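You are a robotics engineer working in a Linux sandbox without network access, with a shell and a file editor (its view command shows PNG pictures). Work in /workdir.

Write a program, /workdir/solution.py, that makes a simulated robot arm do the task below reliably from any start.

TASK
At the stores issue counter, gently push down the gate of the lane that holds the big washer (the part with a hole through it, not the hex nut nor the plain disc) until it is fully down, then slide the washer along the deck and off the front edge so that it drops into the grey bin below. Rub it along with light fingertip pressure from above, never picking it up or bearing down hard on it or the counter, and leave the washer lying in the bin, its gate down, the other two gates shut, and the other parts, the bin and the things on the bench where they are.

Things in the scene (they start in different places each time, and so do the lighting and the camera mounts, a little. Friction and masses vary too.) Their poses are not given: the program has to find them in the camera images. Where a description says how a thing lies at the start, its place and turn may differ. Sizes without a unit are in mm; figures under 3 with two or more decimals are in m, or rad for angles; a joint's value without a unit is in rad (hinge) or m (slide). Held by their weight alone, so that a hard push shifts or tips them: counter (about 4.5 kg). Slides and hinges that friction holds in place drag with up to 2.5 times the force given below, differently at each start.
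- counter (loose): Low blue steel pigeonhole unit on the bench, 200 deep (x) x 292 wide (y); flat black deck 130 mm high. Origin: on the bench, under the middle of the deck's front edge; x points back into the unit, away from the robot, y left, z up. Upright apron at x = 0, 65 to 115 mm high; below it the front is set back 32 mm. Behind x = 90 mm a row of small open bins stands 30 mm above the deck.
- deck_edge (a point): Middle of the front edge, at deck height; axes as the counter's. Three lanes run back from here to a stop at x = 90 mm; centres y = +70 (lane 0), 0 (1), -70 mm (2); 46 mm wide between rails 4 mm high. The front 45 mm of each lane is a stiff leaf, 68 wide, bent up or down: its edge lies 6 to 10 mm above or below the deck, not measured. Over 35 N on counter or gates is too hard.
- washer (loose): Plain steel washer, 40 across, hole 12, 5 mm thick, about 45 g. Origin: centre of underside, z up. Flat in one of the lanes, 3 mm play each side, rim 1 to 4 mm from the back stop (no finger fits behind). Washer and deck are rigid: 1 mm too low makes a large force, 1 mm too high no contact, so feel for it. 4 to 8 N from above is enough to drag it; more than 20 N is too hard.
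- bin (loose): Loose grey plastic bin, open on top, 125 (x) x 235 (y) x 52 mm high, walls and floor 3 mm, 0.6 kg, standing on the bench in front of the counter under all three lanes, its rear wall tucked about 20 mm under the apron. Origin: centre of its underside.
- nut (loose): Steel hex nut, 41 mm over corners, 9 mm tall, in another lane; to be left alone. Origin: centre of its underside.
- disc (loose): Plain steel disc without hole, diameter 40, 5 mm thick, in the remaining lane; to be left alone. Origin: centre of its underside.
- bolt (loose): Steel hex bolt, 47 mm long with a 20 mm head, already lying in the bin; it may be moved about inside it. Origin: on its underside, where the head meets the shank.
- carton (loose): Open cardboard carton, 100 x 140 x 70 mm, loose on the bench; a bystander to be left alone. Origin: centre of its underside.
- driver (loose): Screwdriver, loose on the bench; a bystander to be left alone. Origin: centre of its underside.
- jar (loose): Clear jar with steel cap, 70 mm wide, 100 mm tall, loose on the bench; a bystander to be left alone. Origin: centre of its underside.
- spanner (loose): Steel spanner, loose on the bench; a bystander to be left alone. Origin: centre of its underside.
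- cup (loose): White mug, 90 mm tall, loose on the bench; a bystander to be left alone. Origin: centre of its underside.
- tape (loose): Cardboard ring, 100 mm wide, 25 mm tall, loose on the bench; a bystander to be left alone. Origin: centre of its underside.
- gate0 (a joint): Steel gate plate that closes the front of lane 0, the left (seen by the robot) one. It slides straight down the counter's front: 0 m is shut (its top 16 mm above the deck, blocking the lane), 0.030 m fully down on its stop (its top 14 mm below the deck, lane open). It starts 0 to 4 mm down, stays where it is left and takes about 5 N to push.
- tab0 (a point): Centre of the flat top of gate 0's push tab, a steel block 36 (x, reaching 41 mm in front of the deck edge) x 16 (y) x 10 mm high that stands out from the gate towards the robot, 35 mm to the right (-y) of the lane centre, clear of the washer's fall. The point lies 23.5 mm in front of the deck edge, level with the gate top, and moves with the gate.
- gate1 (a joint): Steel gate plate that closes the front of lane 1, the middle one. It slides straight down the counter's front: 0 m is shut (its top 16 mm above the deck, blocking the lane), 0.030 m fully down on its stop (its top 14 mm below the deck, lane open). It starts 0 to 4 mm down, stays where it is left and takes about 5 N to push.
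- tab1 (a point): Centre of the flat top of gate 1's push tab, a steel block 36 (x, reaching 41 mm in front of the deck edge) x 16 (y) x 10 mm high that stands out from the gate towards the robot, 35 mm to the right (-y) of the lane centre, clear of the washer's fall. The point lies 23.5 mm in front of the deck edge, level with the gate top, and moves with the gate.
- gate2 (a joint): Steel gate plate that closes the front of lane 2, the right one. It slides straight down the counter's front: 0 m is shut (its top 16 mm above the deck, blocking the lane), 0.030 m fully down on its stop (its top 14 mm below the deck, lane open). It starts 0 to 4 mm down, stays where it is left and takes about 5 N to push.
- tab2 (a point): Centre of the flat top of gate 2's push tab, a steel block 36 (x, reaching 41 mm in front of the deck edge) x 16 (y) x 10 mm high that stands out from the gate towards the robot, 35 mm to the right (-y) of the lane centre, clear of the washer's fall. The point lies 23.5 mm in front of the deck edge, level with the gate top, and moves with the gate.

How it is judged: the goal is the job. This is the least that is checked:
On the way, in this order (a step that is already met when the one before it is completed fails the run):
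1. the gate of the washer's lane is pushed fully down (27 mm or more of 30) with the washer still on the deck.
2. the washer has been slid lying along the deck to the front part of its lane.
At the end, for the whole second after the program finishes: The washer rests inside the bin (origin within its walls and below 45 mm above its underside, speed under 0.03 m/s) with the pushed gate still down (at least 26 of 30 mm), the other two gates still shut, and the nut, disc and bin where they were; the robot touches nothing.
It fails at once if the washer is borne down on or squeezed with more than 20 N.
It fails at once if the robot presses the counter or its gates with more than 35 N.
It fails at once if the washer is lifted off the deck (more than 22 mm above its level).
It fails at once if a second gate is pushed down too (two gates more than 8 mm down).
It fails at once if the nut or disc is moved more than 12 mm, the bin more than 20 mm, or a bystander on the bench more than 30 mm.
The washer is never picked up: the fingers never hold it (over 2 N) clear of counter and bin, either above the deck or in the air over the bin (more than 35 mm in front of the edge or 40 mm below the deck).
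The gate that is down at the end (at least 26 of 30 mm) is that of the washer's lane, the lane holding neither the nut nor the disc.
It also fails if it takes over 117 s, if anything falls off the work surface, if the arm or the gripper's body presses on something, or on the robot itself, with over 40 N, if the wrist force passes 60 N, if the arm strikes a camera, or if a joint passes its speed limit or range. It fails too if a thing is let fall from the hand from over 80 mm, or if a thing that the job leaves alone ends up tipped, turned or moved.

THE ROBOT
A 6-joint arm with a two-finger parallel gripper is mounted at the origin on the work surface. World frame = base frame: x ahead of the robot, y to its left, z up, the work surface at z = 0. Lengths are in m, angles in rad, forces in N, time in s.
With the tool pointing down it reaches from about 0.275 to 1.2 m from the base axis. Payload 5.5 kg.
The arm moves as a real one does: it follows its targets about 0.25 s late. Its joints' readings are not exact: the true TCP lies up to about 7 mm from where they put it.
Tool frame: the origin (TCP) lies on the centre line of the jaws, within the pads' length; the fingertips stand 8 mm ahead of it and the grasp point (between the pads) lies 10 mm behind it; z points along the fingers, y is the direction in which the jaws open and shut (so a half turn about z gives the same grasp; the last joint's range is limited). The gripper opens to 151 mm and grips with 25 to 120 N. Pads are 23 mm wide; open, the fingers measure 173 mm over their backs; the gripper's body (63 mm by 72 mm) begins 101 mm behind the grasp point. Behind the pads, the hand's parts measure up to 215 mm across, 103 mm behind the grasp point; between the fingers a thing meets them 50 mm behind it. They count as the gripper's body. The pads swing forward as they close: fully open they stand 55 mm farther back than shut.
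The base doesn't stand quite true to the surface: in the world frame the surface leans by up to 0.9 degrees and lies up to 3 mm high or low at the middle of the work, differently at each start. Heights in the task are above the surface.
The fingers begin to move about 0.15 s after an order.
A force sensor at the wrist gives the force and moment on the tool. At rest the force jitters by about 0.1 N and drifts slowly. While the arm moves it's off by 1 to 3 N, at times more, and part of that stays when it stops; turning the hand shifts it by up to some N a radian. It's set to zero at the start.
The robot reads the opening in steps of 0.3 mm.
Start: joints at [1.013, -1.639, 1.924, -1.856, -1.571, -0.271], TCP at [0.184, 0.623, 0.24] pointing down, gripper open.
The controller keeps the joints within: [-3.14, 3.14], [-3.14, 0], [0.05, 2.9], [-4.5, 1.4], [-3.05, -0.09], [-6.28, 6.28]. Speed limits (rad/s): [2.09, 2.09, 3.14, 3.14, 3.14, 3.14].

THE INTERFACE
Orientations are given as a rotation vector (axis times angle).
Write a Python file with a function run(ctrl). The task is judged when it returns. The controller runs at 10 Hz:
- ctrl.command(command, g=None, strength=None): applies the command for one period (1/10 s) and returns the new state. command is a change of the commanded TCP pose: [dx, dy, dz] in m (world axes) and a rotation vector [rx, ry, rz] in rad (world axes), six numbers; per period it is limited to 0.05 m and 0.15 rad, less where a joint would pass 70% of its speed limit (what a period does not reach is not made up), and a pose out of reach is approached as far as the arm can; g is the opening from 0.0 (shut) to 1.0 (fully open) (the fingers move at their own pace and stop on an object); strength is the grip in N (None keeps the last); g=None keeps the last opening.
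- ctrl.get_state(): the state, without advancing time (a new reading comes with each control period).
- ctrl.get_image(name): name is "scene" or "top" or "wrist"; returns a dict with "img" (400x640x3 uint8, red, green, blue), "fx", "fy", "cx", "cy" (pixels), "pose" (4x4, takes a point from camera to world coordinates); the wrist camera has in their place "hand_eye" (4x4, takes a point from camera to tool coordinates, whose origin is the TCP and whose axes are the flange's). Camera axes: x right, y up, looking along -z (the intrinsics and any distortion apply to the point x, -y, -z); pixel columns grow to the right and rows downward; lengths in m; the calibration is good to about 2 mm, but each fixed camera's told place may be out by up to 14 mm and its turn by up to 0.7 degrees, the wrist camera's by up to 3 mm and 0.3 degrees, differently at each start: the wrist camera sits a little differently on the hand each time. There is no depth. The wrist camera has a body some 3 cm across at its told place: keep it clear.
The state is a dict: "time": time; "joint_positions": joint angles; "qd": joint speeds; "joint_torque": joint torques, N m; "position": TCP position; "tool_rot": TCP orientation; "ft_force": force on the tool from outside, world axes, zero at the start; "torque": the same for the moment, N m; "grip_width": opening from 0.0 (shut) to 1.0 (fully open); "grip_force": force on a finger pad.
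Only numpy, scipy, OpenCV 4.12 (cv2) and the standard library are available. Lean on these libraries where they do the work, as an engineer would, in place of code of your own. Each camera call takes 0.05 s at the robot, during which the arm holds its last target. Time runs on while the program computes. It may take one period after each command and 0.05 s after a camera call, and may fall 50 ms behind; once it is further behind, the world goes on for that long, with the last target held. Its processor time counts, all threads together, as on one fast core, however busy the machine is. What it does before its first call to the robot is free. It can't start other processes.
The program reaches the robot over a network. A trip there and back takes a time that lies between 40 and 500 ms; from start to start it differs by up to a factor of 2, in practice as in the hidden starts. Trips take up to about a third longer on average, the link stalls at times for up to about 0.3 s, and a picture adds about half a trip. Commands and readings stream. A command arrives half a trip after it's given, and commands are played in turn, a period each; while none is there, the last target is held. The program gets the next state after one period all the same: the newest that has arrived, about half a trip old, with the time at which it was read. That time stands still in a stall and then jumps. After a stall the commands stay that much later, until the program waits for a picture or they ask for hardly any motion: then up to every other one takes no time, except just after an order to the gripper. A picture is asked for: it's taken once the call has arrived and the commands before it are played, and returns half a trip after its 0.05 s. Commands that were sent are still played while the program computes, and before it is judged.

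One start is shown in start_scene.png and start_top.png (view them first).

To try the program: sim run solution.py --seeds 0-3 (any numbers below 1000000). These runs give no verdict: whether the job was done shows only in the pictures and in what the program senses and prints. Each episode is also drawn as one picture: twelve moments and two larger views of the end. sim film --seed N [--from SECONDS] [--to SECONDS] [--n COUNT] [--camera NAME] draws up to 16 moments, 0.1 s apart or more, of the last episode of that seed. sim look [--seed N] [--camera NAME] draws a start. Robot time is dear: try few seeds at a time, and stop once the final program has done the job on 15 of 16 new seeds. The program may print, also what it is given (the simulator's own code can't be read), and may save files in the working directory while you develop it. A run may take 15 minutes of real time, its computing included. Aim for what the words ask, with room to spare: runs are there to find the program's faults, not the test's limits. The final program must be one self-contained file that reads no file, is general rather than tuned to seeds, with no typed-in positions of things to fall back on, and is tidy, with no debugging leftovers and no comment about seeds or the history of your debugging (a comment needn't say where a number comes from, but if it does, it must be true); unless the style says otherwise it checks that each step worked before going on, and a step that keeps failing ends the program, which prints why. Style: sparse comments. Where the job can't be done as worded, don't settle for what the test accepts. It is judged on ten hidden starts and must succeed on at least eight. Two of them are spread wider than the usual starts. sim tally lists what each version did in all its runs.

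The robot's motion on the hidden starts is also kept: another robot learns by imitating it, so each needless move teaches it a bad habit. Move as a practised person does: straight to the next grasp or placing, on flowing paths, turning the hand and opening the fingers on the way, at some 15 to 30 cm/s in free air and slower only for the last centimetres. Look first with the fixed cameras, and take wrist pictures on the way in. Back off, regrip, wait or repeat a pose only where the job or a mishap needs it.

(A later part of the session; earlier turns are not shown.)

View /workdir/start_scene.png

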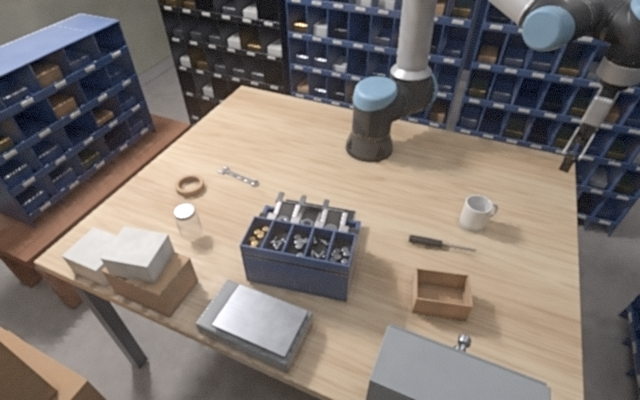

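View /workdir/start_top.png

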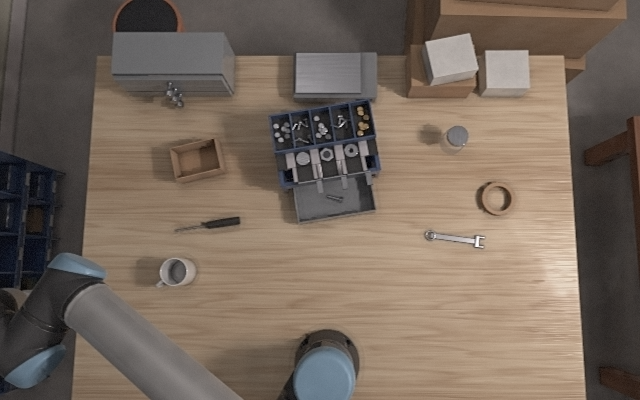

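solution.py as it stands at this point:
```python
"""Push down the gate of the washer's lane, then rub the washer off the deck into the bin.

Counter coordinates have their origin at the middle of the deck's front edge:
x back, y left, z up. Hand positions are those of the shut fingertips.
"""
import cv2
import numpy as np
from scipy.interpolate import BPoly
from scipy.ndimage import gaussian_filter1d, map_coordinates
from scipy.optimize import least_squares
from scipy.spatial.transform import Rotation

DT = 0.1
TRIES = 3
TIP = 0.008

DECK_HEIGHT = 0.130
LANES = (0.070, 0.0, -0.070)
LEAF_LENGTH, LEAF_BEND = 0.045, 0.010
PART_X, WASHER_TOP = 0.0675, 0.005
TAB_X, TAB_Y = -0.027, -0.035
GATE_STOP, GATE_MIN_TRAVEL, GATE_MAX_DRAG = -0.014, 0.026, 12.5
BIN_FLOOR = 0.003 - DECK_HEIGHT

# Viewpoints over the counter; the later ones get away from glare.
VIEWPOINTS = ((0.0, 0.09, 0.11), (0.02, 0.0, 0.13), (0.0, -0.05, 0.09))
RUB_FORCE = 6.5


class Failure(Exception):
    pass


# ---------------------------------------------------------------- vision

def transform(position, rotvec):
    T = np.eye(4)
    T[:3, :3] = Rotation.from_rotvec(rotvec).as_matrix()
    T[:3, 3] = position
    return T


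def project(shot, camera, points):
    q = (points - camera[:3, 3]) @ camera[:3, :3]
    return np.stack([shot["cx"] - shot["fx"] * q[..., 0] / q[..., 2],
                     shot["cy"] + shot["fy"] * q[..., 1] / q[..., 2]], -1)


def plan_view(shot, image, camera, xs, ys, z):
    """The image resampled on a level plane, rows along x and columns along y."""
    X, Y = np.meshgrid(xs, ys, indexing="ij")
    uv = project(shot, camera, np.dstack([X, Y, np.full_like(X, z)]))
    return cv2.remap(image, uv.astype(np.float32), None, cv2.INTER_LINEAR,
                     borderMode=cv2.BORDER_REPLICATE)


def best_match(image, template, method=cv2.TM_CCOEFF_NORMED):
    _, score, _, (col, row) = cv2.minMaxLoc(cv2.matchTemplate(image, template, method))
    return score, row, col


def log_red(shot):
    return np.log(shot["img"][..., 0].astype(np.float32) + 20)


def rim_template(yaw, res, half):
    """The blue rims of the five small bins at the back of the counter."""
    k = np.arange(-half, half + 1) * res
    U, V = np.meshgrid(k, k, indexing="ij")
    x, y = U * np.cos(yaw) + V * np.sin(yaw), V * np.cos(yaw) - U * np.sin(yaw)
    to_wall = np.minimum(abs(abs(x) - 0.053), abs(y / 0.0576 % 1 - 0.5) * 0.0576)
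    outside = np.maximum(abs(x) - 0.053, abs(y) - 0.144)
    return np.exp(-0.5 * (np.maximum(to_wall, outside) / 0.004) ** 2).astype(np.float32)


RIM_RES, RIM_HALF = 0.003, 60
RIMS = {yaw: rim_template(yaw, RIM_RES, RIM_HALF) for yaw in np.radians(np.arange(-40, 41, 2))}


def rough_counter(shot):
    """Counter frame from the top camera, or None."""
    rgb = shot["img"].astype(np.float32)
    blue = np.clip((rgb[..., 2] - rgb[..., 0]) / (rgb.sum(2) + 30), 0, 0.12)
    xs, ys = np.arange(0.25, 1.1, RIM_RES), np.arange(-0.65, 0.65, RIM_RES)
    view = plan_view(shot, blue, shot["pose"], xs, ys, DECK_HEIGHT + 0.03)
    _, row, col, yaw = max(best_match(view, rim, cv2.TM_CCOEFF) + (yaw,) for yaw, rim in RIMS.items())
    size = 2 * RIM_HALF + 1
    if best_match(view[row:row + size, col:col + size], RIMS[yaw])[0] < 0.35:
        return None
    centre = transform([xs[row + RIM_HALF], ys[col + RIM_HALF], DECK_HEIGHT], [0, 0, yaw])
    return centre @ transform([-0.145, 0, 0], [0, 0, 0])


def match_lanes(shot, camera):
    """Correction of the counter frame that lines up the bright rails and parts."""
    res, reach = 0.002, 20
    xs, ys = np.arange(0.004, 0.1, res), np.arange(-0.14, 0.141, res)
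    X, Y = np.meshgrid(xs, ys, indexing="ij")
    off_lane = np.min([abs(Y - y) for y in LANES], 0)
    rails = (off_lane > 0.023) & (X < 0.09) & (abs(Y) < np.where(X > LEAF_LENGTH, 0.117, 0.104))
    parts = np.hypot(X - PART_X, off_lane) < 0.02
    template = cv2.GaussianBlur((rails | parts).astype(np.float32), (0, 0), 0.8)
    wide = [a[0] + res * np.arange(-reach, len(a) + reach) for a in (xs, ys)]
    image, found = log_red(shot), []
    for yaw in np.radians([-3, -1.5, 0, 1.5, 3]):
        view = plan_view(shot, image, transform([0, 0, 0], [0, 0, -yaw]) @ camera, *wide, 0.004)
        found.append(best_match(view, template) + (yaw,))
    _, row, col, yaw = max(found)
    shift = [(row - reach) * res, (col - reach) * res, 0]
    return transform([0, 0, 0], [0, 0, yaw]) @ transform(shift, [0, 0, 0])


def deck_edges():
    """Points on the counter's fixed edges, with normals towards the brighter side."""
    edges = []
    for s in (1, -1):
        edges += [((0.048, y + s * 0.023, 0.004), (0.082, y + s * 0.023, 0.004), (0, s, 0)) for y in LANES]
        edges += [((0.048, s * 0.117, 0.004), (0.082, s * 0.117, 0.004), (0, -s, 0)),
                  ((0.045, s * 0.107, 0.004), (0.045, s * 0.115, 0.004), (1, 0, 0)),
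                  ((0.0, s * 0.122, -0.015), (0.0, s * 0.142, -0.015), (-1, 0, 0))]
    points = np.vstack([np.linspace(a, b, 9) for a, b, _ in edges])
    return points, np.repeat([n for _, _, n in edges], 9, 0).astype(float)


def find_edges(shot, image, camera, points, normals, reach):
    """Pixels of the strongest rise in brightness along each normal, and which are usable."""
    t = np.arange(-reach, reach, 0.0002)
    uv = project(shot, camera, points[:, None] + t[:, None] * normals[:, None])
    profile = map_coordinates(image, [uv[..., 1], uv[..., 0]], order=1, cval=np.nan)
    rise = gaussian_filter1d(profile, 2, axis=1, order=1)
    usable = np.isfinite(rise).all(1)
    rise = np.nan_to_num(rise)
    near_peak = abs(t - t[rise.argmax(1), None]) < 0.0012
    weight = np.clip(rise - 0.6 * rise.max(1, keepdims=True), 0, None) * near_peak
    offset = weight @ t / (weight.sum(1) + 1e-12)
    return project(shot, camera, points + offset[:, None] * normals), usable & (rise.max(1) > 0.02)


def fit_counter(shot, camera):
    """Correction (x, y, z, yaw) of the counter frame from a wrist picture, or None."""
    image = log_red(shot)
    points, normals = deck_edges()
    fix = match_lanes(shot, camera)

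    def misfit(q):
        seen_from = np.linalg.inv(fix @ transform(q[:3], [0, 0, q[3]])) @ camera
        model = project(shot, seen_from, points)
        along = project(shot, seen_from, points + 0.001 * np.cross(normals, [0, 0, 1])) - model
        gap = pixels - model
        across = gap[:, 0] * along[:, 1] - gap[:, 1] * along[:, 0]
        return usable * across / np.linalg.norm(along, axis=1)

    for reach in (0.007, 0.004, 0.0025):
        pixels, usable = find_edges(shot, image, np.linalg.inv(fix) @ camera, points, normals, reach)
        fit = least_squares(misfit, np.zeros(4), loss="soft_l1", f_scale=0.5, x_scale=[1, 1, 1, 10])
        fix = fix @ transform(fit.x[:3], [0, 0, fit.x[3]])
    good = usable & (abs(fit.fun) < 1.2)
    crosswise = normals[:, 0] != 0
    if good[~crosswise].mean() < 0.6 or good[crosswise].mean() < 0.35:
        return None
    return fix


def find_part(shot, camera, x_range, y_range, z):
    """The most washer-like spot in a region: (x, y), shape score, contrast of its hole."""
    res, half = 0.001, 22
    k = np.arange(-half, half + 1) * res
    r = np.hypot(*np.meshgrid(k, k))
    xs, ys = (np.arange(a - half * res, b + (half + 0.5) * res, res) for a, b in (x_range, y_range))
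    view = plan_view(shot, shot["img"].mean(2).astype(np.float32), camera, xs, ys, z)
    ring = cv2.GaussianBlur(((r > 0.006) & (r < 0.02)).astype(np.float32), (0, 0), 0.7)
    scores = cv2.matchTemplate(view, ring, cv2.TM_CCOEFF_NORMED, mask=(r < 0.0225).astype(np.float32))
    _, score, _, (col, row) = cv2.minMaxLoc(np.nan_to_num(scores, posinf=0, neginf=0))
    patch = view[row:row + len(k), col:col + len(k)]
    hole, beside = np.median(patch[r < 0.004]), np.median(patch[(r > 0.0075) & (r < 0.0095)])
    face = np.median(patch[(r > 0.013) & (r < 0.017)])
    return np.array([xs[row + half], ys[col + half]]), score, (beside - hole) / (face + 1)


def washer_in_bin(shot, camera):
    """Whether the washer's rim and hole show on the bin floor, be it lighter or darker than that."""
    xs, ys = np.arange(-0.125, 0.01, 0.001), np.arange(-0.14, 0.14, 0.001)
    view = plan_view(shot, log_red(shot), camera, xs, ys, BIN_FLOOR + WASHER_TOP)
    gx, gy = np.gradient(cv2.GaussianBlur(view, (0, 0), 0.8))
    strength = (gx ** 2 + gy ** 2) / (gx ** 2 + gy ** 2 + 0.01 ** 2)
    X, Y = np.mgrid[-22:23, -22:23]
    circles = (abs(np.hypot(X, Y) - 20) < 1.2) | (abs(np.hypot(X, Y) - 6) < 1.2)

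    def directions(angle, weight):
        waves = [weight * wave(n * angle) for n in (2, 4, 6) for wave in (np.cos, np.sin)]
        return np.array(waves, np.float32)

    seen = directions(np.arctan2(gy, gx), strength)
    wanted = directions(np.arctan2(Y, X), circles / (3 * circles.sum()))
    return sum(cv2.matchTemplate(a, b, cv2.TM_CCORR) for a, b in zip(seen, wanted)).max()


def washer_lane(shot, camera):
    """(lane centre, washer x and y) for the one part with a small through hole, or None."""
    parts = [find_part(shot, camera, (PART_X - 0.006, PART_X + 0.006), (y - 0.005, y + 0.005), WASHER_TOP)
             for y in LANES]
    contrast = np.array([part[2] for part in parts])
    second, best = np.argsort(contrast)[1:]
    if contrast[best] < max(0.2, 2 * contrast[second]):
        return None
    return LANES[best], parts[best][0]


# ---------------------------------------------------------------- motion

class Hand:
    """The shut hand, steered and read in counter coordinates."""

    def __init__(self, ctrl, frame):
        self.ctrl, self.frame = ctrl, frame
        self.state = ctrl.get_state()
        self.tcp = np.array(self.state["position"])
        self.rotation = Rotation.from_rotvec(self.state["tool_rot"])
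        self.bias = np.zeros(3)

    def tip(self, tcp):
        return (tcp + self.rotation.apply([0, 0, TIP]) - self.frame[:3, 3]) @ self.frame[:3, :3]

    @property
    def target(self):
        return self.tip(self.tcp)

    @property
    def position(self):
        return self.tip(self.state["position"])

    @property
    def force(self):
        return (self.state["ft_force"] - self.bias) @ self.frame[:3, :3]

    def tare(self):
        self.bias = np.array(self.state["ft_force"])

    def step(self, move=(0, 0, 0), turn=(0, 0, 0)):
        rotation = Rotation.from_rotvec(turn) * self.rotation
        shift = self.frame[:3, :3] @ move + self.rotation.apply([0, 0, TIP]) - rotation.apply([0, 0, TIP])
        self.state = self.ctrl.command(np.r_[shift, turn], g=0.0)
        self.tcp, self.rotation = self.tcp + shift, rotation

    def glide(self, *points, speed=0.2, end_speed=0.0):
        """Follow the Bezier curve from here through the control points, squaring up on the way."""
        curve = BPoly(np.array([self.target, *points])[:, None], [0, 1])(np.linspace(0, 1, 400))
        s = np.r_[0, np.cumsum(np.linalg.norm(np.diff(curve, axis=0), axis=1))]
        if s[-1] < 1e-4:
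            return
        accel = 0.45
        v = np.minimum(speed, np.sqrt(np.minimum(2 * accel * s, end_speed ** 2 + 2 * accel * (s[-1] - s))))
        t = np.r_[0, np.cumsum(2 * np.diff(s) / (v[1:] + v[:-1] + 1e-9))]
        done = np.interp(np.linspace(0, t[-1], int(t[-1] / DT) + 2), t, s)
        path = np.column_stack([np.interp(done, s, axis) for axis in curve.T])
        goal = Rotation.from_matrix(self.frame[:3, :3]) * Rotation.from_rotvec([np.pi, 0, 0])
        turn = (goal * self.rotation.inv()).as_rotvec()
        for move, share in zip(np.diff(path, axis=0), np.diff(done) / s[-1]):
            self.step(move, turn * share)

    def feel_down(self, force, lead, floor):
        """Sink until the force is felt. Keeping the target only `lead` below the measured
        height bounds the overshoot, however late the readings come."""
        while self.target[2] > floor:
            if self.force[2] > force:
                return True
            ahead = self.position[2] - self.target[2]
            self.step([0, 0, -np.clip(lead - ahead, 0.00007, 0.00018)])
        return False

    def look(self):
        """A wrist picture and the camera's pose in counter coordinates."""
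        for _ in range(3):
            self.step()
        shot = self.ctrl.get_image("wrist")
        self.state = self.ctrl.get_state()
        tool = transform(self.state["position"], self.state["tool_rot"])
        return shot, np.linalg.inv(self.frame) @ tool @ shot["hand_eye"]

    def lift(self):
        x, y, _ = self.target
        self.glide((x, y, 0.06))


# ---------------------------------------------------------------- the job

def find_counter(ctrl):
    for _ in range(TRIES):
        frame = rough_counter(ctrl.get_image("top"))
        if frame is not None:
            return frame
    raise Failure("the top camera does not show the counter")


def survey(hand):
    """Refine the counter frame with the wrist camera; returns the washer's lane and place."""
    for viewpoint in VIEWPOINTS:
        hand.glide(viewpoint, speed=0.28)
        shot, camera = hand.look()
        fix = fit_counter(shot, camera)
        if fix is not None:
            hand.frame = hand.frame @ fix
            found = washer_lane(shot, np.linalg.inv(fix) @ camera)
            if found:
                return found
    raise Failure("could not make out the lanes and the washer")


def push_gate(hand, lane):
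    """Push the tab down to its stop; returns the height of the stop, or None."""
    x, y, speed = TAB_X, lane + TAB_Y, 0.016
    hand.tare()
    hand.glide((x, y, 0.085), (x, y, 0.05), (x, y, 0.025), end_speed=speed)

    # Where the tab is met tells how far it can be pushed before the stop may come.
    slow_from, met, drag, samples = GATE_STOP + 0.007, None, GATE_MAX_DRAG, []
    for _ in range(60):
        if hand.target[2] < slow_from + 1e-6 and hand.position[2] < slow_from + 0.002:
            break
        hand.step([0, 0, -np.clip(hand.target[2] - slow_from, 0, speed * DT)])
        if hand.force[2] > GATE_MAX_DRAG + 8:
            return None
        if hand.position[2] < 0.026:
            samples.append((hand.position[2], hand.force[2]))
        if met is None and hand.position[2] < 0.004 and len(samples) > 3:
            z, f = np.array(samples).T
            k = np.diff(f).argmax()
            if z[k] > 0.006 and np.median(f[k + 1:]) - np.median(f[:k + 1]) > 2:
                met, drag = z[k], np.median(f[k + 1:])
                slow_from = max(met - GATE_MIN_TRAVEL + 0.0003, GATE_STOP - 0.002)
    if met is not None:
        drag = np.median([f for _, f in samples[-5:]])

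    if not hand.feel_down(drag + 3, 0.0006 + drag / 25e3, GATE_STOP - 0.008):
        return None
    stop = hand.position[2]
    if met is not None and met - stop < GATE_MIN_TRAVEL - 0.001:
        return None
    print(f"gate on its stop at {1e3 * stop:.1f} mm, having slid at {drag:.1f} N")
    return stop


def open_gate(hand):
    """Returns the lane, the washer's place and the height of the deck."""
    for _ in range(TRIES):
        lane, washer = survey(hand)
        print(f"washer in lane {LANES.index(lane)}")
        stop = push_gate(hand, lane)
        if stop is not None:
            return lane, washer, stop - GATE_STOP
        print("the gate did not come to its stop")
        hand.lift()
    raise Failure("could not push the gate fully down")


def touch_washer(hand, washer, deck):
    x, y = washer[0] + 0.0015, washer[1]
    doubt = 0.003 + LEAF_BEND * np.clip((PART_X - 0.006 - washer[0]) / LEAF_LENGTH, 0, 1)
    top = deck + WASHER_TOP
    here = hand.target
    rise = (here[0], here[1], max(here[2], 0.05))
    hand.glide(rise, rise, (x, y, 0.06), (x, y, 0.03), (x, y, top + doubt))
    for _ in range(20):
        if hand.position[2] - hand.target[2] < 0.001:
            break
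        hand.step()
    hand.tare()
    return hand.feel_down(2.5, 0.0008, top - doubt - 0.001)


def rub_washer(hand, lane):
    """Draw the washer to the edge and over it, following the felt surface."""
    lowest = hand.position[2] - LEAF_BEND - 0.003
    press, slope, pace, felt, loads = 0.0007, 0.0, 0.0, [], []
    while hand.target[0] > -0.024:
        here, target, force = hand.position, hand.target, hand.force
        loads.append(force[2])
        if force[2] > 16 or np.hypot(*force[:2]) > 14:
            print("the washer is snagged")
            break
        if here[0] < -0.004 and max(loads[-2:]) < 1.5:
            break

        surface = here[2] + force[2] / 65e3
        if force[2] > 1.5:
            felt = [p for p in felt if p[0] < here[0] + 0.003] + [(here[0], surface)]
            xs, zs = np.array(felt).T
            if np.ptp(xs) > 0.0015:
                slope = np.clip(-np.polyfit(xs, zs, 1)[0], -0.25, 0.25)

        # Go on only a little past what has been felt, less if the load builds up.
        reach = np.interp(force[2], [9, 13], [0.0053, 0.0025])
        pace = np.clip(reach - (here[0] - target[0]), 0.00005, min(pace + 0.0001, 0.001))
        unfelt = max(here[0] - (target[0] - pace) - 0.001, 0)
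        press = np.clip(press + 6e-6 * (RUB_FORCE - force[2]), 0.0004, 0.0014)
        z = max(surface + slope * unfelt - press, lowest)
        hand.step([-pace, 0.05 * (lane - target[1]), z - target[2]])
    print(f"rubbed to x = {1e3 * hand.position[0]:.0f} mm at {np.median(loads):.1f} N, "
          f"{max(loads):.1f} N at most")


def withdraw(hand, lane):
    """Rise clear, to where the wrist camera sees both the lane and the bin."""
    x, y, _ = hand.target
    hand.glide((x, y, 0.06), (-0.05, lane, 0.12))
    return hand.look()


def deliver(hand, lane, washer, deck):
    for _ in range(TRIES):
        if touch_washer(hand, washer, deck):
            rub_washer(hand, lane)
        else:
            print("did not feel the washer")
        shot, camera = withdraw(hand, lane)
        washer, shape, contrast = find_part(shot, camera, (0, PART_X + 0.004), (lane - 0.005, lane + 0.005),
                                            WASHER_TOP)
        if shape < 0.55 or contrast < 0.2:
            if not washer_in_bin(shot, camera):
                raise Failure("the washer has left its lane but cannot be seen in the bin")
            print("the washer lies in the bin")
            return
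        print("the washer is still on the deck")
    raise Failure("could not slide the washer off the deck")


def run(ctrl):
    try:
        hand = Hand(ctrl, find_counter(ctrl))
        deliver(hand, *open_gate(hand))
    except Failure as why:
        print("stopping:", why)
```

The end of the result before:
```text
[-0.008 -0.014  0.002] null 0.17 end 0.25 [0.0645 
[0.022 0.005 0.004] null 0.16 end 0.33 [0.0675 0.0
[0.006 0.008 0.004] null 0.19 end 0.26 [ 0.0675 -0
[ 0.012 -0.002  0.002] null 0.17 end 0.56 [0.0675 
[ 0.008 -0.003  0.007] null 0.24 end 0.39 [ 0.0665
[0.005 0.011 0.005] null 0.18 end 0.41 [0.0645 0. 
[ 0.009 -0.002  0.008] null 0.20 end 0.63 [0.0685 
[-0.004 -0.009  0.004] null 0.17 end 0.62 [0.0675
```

```bash
cd /workdir; sed -i 's/for a, b in zip(seen, wanted)).max()$/for a, b in zip(seen, wanted)).max() > 0.3/' solution.py; sed -n '/^# -* motion/,$p' solution.py; sim run solution.py --seeds 100-107
```

```text
# ---------------------------------------------------------------- motion

class Hand:
    """The shut hand, steered and read in counter coordinates."""

    def __init__(self, ctrl, frame):
        self.ctrl, self.frame = ctrl, frame
        self.state = ctrl.get_state()
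        self.tcp = np.array(self.state["position"])
        self.rotation = Rotation.from_rotvec(self.state["tool_rot"])
        self.bias = np.zeros(3)

    def tip(self, tcp):
        return (tcp + self.rotation.apply([0, 0, TIP]) - self.frame[:3, 3]) @ self.frame[:3, :3]

    @property
    def target(self):
        return self.tip(self.tcp)

    @property
    def position(self):
        return self.tip(self.state["position"])

    @property
    def force(self):
        return (self.state["ft_force"] - self.bias) @ self.frame[:3, :3]

    def tare(self):
        self.bias = np.array(self.state["ft_force"])

    def step(self, move=(0, 0, 0), turn=(0, 0, 0)):
        rotation = Rotation.from_rotvec(turn) * self.rotation
        shift = self.frame[:3, :3] @ move + self.rotation.apply([0, 0, TIP]) - rotation.apply([0, 0, TIP])
        self.state = self.ctrl.command(np.r_[shift, turn], g=0.0)
        self.tcp, self.rotation = self.tcp + shift, rotation

    def glide(self, *points, speed=0.2, end_speed=0.0):
        """Follow the Bezier curve from here through the control points, squaring up on the way."""
        curve = BPoly(np.array([self.target, *points])[:, None], [0, 1])(np.linspace(0, 1, 400))
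        s = np.r_[0, np.cumsum(np.linalg.norm(np.diff(curve, axis=0), axis=1))]
        if s[-1] < 1e-4:
            return
        accel = 0.45
        v = np.minimum(speed, np.sqrt(np.minimum(2 * accel * s, end_speed ** 2 + 2 * accel * (s[-1] - s))))
        t = np.r_[0, np.cumsum(2 * np.diff(s) / (v[1:] + v[:-1] + 1e-9))]
        done = np.interp(np.linspace(0, t[-1], int(t[-1] / DT) + 2), t, s)
        path = np.column_stack([np.interp(done, s, axis) for axis in curve.T])
        goal = Rotation.from_matrix(self.frame[:3, :3]) * Rotation.from_rotvec([np.pi, 0, 0])
        turn = (goal * self.rotation.inv()).as_rotvec()
        for move, share in zip(np.diff(path, axis=0), np.diff(done) / s[-1]):
            self.step(move, turn * share)

    def feel_down(self, force, lead, floor):
        """Sink until the force is felt. Keeping the target only `lead` below the measured
        height bounds the overshoot, however late the readings come."""
        while self.target[2] > floor:
            if self.force[2] > force:
                return True
            ahead = self.position[2] - self.target[2]
            self.step([0, 0, -np.clip(lead - ahead, 0.00007, 0.00018)])
        return False

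    def look(self):
        """A wrist picture and the camera's pose in counter coordinates."""
        for _ in range(3):
            self.step()
        shot = self.ctrl.get_image("wrist")
        self.state = self.ctrl.get_state()
        tool = transform(self.state["position"], self.state["tool_rot"])
        return shot, np.linalg.inv(self.frame) @ tool @ shot["hand_eye"]

    def lift(self):
        x, y, _ = self.target
        self.glide((x, y, 0.06))


# ---------------------------------------------------------------- the job

def find_counter(ctrl):
    for _ in range(TRIES):
        frame = rough_counter(ctrl.get_image("top"))
        if frame is not None:
            return frame
    raise Failure("the top camera does not show the counter")


def survey(hand):
    """Refine the counter frame with the wrist camera; returns the washer's lane and place."""
    for viewpoint in VIEWPOINTS:
        hand.glide(viewpoint, speed=0.28)
        shot, camera = hand.look()
        fix = fit_counter(shot, camera)
        if fix is not None:
            hand.frame = hand.frame @ fix
            found = washer_lane(shot, np.linalg.inv(fix) @ camera)
            if found:
                return found
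    raise Failure("could not make out the lanes and the washer")


def push_gate(hand, lane):
    """Push the tab down to its stop; returns the height of the stop, or None."""
    x, y, speed = TAB_X, lane + TAB_Y, 0.016
    hand.tare()
    hand.glide((x, y, 0.085), (x, y, 0.05), (x, y, 0.025), end_speed=speed)

    # Where the tab is met tells how far it can be pushed before the stop may come.
    slow_from, met, drag, samples = GATE_STOP + 0.007, None, GATE_MAX_DRAG, []
    for _ in range(60):
        if hand.target[2] < slow_from + 1e-6 and hand.position[2] < slow_from + 0.002:
            break
        hand.step([0, 0, -np.clip(hand.target[2] - slow_from, 0, speed * DT)])
        if hand.force[2] > GATE_MAX_DRAG + 8:
            return None
        if hand.position[2] < 0.026:
            samples.append((hand.position[2], hand.force[2]))
        if met is None and hand.position[2] < 0.004 and len(samples) > 3:
            z, f = np.array(samples).T
            k = np.diff(f).argmax()
            if z[k] > 0.006 and np.median(f[k + 1:]) - np.median(f[:k + 1]) > 2:
                met, drag = z[k], np.median(f[k + 1:])
                slow_from = max(met - GATE_MIN_TRAVEL + 0.0003, GATE_STOP - 0.002)
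    if met is not None:
        drag = np.median([f for _, f in samples[-5:]])

    if not hand.feel_down(drag + 3, 0.0006 + drag / 25e3, GATE_STOP - 0.008):
        return None
    stop = hand.position[2]
    if met is not None and met - stop < GATE_MIN_TRAVEL - 0.001:
        return None
    print(f"gate on its stop at {1e3 * stop:.1f} mm, having slid at {drag:.1f} N")
    return stop


def open_gate(hand):
    """Returns the lane, the washer's place and the height of the deck."""
    for _ in range(TRIES):
        lane, washer = survey(hand)
        print(f"washer in lane {LANES.index(lane)}")
        stop = push_gate(hand, lane)
        if stop is not None:
            return lane, washer, stop - GATE_STOP
        print("the gate did not come to its stop")
        hand.lift()
    raise Failure("could not push the gate fully down")


def touch_washer(hand, washer, deck):
    x, y = washer[0] + 0.0015, washer[1]
    doubt = 0.003 + LEAF_BEND * np.clip((PART_X - 0.006 - washer[0]) / LEAF_LENGTH, 0, 1)
    top = deck + WASHER_TOP
    here = hand.target
    rise = (here[0], here[1], max(here[2], 0.05))
    hand.glide(rise, rise, (x, y, 0.06), (x, y, 0.03), (x, y, top + doubt))
    for _ in range(20):
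        if hand.position[2] - hand.target[2] < 0.001:
            break
        hand.step()
    hand.tare()
    return hand.feel_down(2.5, 0.0008, top - doubt - 0.001)


def rub_washer(hand, lane):
    """Draw the washer to the edge and over it, following the felt surface."""
    lowest = hand.position[2] - LEAF_BEND - 0.003
    press, slope, pace, felt, loads = 0.0007, 0.0, 0.0, [], []
    while hand.target[0] > -0.024:
        here, target, force = hand.position, hand.target, hand.force
        loads.append(force[2])
        if force[2] > 16 or np.hypot(*force[:2]) > 14:
            print("the washer is snagged")
            break
        if here[0] < -0.004 and max(loads[-2:]) < 1.5:
            break

        surface = here[2] + force[2] / 65e3
        if force[2] > 1.5:
            felt = [p for p in felt if p[0] < here[0] + 0.003] + [(here[0], surface)]
            xs, zs = np.array(felt).T
            if np.ptp(xs) > 0.0015:
                slope = np.clip(-np.polyfit(xs, zs, 1)[0], -0.25, 0.25)

        # Go on only a little past what has been felt, less if the load builds up.
        reach = np.interp(force[2], [9, 13], [0.0053, 0.0025])
        pace = np.clip(reach - (here[0] - target[0]), 0.00005, min(pace + 0.0001, 0.001))
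        unfelt = max(here[0] - (target[0] - pace) - 0.001, 0)
        press = np.clip(press + 6e-6 * (RUB_FORCE - force[2]), 0.0004, 0.0014)
        z = max(surface + slope * unfelt - press, lowest)
        hand.step([-pace, 0.05 * (lane - target[1]), z - target[2]])
    print(f"rubbed to x = {1e3 * hand.position[0]:.0f} mm at {np.median(loads):.1f} N, "
          f"{max(loads):.1f} N at most")


def withdraw(hand, lane):
    """Rise clear, to where the wrist camera sees both the lane and the bin."""
    x, y, _ = hand.target
    hand.glide((x, y, 0.06), (-0.05, lane, 0.12))
    return hand.look()


def deliver(hand, lane, washer, deck):
    for _ in range(TRIES):
        if touch_washer(hand, washer, deck):
            rub_washer(hand, lane)
        else:
            print("did not feel the washer")
        shot, camera = withdraw(hand, lane)
        washer, shape, contrast = find_part(shot, camera, (0, PART_X + 0.004), (lane - 0.005, lane + 0.005),
                                            WASHER_TOP)
        if shape < 0.55 or contrast < 0.2:
            if not washer_in_bin(shot, camera):
                raise Failure("the washer has left its lane but cannot be seen in the bin")
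            print("the washer lies in the bin")
            return
        print("the washer is still on the deck")
    raise Failure("could not slide the washer off the deck")


def run(ctrl):
    try:
        hand = Hand(ctrl, find_counter(ctrl))
        deliver(hand, *open_gate(hand))
    except Failure as why:
        print("stopping:", why)
seed 100: ran (30.99 s)
  peaks (forces smoothed over 0.04 s; joint_speed as a share of its limit): {'wrist_N': 21.77, 'joint_speed': 0.27}
  printed:
    washer in lane 1
    gate on its stop at -14.6 mm, having slid at 9.7 N
    rubbed to x = -14 mm at 6.3 N, 8.5 N at most
    the washer lies in the bin
seed 101: ran (30.72 s)
  peaks (forces smoothed over 0.04 s; joint_speed as a share of its limit): {'wrist_N': 16.35, 'joint_speed': 0.26}
  printed:
    washer in lane 2
    gate on its stop at -16.4 mm, having slid at 9.3 N
    rubbed to x = -14 mm at 6.2 N, 7.6 N at most
    the washer lies in the bin
seed 102: ran (25.81 s)
  peaks (forces smoothed over 0.04 s; joint_speed as a share of its limit): {'wrist_N': 12.75, 'joint_speed': 0.28}
  printed:
    washer in lane 1
    gate on its stop at -11.5 mm, having slid at 5.0 N
    rubbed to x = -16 mm at 6.2 N, 8.9 N at most
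    the washer lies in the bin
seed 103: ran (28.29 s)
  peaks (forces smoothed over 0.04 s; joint_speed as a share of its limit): {'wrist_N': 15.9, 'joint_speed': 0.31}
  printed:
    washer in lane 0
    gate on its stop at -15.4 mm, having slid at 9.1 N
    rubbed to x = -14 mm at 6.2 N, 8.1 N at most
    the washer lies in the bin
seed 104: ran (29.78 s)
  peaks (forces smoothed over 0.04 s; joint_speed as a share of its limit): {'wrist_N': 21.25, 'joint_speed': 0.27}
  printed:
    washer in lane 1
    gate on its stop at -14.8 mm, having slid at 9.6 N
    rubbed to x = -14 mm at 6.2 N, 8.5 N at most
    the washer lies in the bin
seed 105: ran (33.02 s)
  peaks (forces smoothed over 0.04 s; joint_speed as a share of its limit): {'wrist_N': 18.7, 'joint_speed': 0.25}
  printed:
    washer in lane 2
    gate on its stop at -13.8 mm, having slid at 8.8 N
    rubbed to x = -16 mm at 6.2 N, 8.9 N at most
    stopping: the washer has left its lane but cannot be seen in the bin
seed 106: ran (33.72 s)
  peaks (forces smoothed over 0.04 s; joint_speed as a share of its limit): {'wrist_N': 11.47, 'joint_speed': 0.26}
  printed:
    washer in lane 0
    gate on its stop at -14.6 mm, having slid at 3.8 N
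    rubbed to x = -17 mm at 6.2 N, 8.7 N at most
    the washer lies in the bin
seed 107: ran (30.08 s)
  peaks (forces smoothed over 0.04 s; joint_speed as a share of its limit): {'wrist_N': 17.53, 'joint_speed': 0.27}
  printed:
    washer in lane 0
    gate on its stop at -13.0 mm, having slid at 6.9 N
    rubbed to x = -16 mm at 6.0 N, 9.1 N at most
    the washer lies in the bin
seed 100 drawn, picture: /workdir/pics/film_20_100.png
seed 101 drawn, picture: /workdir/pics/film_20_101.png
seed 102 drawn, picture: /workdir/pics/film_20_102.png
seed 103 drawn, picture: /workdir/pics/film_20_103.png
seed 104 drawn, picture: /workdir/pics/film_20_104.png
seed 105 drawn, picture: /workdir/pics/film_20_105.png
seed 106 drawn, picture: /workdir/pics/film_20_106.png
seed 107 drawn, picture: /workdir/pics/film_20_107.png
8 run
```

View /workdir/pics/film_20_105.png

```bash
cd /workdir; sim film --seed 105 --from 29.5 --to 33 --n 12 --camera wrist
```

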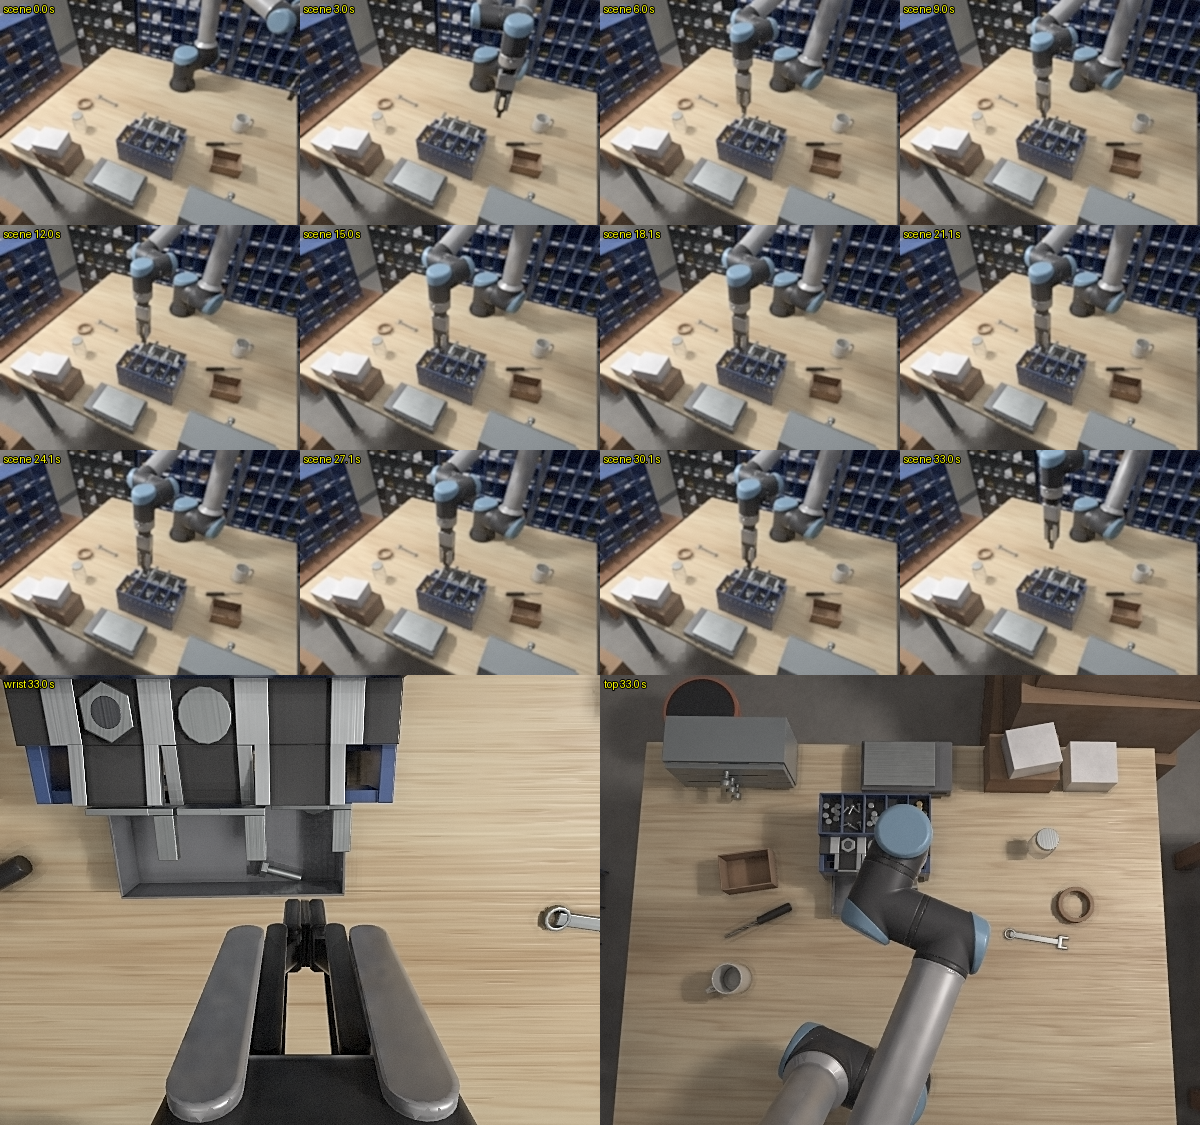

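```text
picture: /workdir/pics/part_0_105.png
```

View /workdir/pics/part_0_105.png

```bash
cd /workdir; python3 -c "
import cv2
i=cv2.imread('pics/film_20_105.png')[780:910,220:380];cv2.imwrite('b.png',cv2.resize(cv2.convertScaleAbs(i,alpha=1.6),None,fx=6,fy=6,interpolation=cv2.INTER_CUBIC))"
```

View /workdir/b.png

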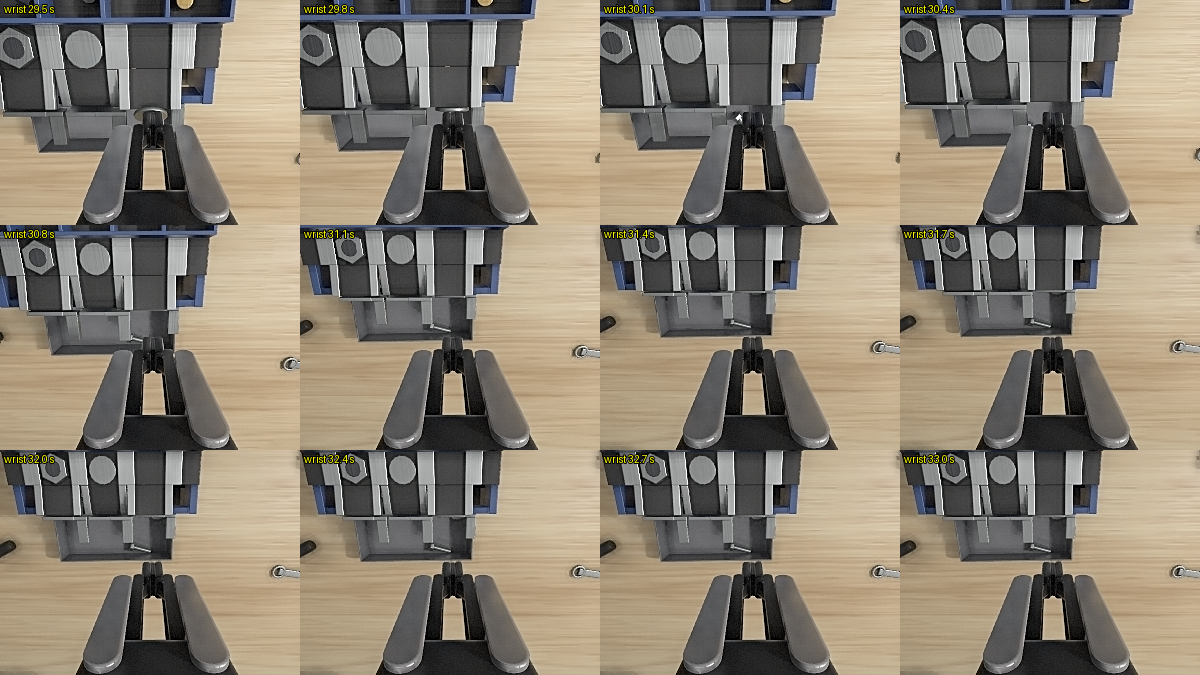

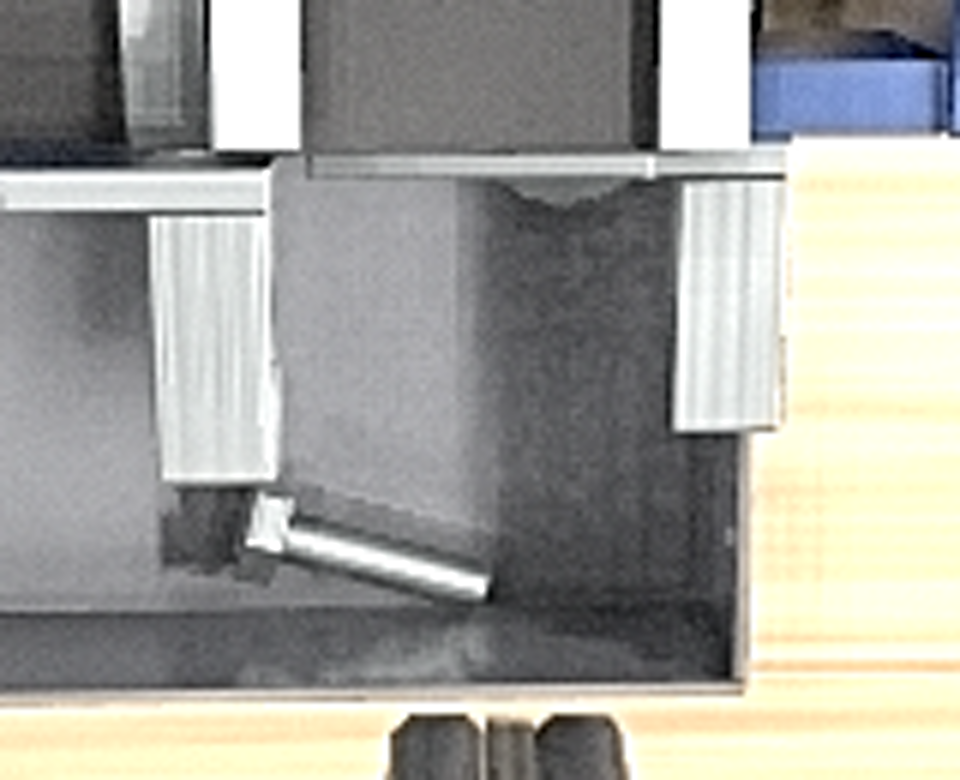

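```bash
cd /workdir; sim run solution.py --seeds 108-115 | grep -v drawn; python3 - <<'E'
import cv2,glob,numpy as np
ims=[cv2.imread(glob.glob(f'pics/film_*_{s}.png')[0])[675:935,60:560] for s in range(100,116)]
for s,i in zip(range(100,116),ims): cv2.putText(i,str(s),(5,250),0,.7,(0,0,255),2)
cv2.imwrite('a.png',np.vstack([np.hstack(ims[k:k+4]) for k in range(0,16,4)]))
E
sim tally
```

View /workdir/a.png

```text
seed 108: ran (30.37 s)
  peaks (forces smoothed over 0.04 s; joint_speed as a share of its limit): {'wrist_N': 12.29, 'joint_speed': 0.25}
  printed:
    washer in lane 2
    gate on its stop at -14.0 mm, having slid at 6.1 N
    rubbed to x = -13 mm at 6.0 N, 8.7 N at most
    stopping: the washer has left its lane but cannot be seen in the bin
seed 109: ran (32.57 s)
  peaks (forces smoothed over 0.04 s; joint_speed as a share of its limit): {'wrist_N': 11.36, 'joint_speed': 0.27}
  printed:
    washer in lane 0
    gate on its stop at -16.6 mm, having slid at 3.8 N
    rubbed to x = -17 mm at 6.3 N, 9.0 N at most
    the washer lies in the bin
seed 110: ran (28.53 s)
  peaks (forces smoothed over 0.04 s; joint_speed as a share of its limit): {'wrist_N': 9.53, 'joint_speed': 0.28}
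  printed:
    washer in lane 1
    gate on its stop at -16.9 mm, having slid at 4.2 N
    rubbed to x = -13 mm at 6.5 N, 9.6 N at most
    the washer lies in the bin
seed 111: ran (35.67 s)
  peaks (forces smoothed over 0.04 s; joint_speed as a share of its limit): {'wrist_N': 11.9, 'joint_speed': 0.3}
  printed:
    washer in lane 2
    gate on its stop at -14.4 mm, having slid at 5.0 N
    rubbed to x = -15 mm at 6.3 N, 8.2 N at most
    stopping: the washer has left its lane but cannot be seen in the bin
seed 112: ran (30.97 s)
  peaks (forces smoothed over 0.04 s; joint_speed as a share of its limit): {'wrist_N': 16.11, 'joint_speed': 0.26}
  printed:
    washer in lane 2
    gate on its stop at -15.8 mm, having slid at 9.4 N
    rubbed to x = -17 mm at 6.1 N, 8.1 N at most
    stopping: the washer has left its lane but cannot be seen in the bin
seed 113: ran (33.66 s)
  peaks (forces smoothed over 0.04 s; joint_speed as a share of its limit): {'wrist_N': 14.5, 'joint_speed': 0.28}
  printed:
    washer in lane 2
    gate on its stop at -15.1 mm, having slid at 5.9 N
    rubbed to x = -17 mm at 6.1 N, 8.3 N at most
    stopping: the washer has left its lane but cannot be seen in the bin
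seed 114: ran (33.31 s)
  peaks (forces smoothed over 0.04 s; joint_speed as a share of its limit): {'wrist_N': 16.32, 'joint_speed': 0.32}
  printed:
    washer in lane 1
    gate on its stop at -13.9 mm, having slid at 9.4 N
    rubbed to x = -14 mm at 6.4 N, 9.3 N at most
    the washer lies in the bin
seed 115: ran (32.2 s)
  peaks (forces smoothed over 0.04 s; joint_speed as a share of its limit): {'wrist_N': 18.34, 'joint_speed': 0.25}
  printed:
    washer in lane 2
    gate on its stop at -10.5 mm, having slid at 7.9 N
    rubbed to x = -17 mm at 6.1 N, 8.9 N at most
    the washer lies in the bin
8 run
version 1, p0.py: 1 runs, on seeds 1; peak wrist force 0 N, highest fall 0 mm, largest shift of a thing to be left alone 0 mm
version 2, p1.py: 2 runs, on seeds 1-2; peak wrist force 1 N, highest fall 0 mm, largest shift of a thing to be left alone 0 mm
version 3, p2.py: 1 runs, on seeds 1; peak wrist force 32 N, highest fall 66 mm, largest shift of a thing to be left alone 1 mm
version 4, dbg.py: 3 runs, on seeds 2-4; peak wrist force 15 N, highest fall 66 mm, largest shift of a thing to be left alone 1 mm
version 5, dbg.py: 4 runs, on seeds 5-8; peak wrist force 26 N, highest fall 66 mm, largest shift of a thing to be left alone 114 mm
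version 6, dbg.py: 1 runs, on seeds 9; peak wrist force 17 N, highest fall 58 mm, largest shift of a thing to be left alone 52 mm
version 7, solution.py as it stands: 16 runs, on seeds 100-115; peak wrist force 22 N, highest fall 76 mm, largest shift of a thing to be left alone 76 mm
```

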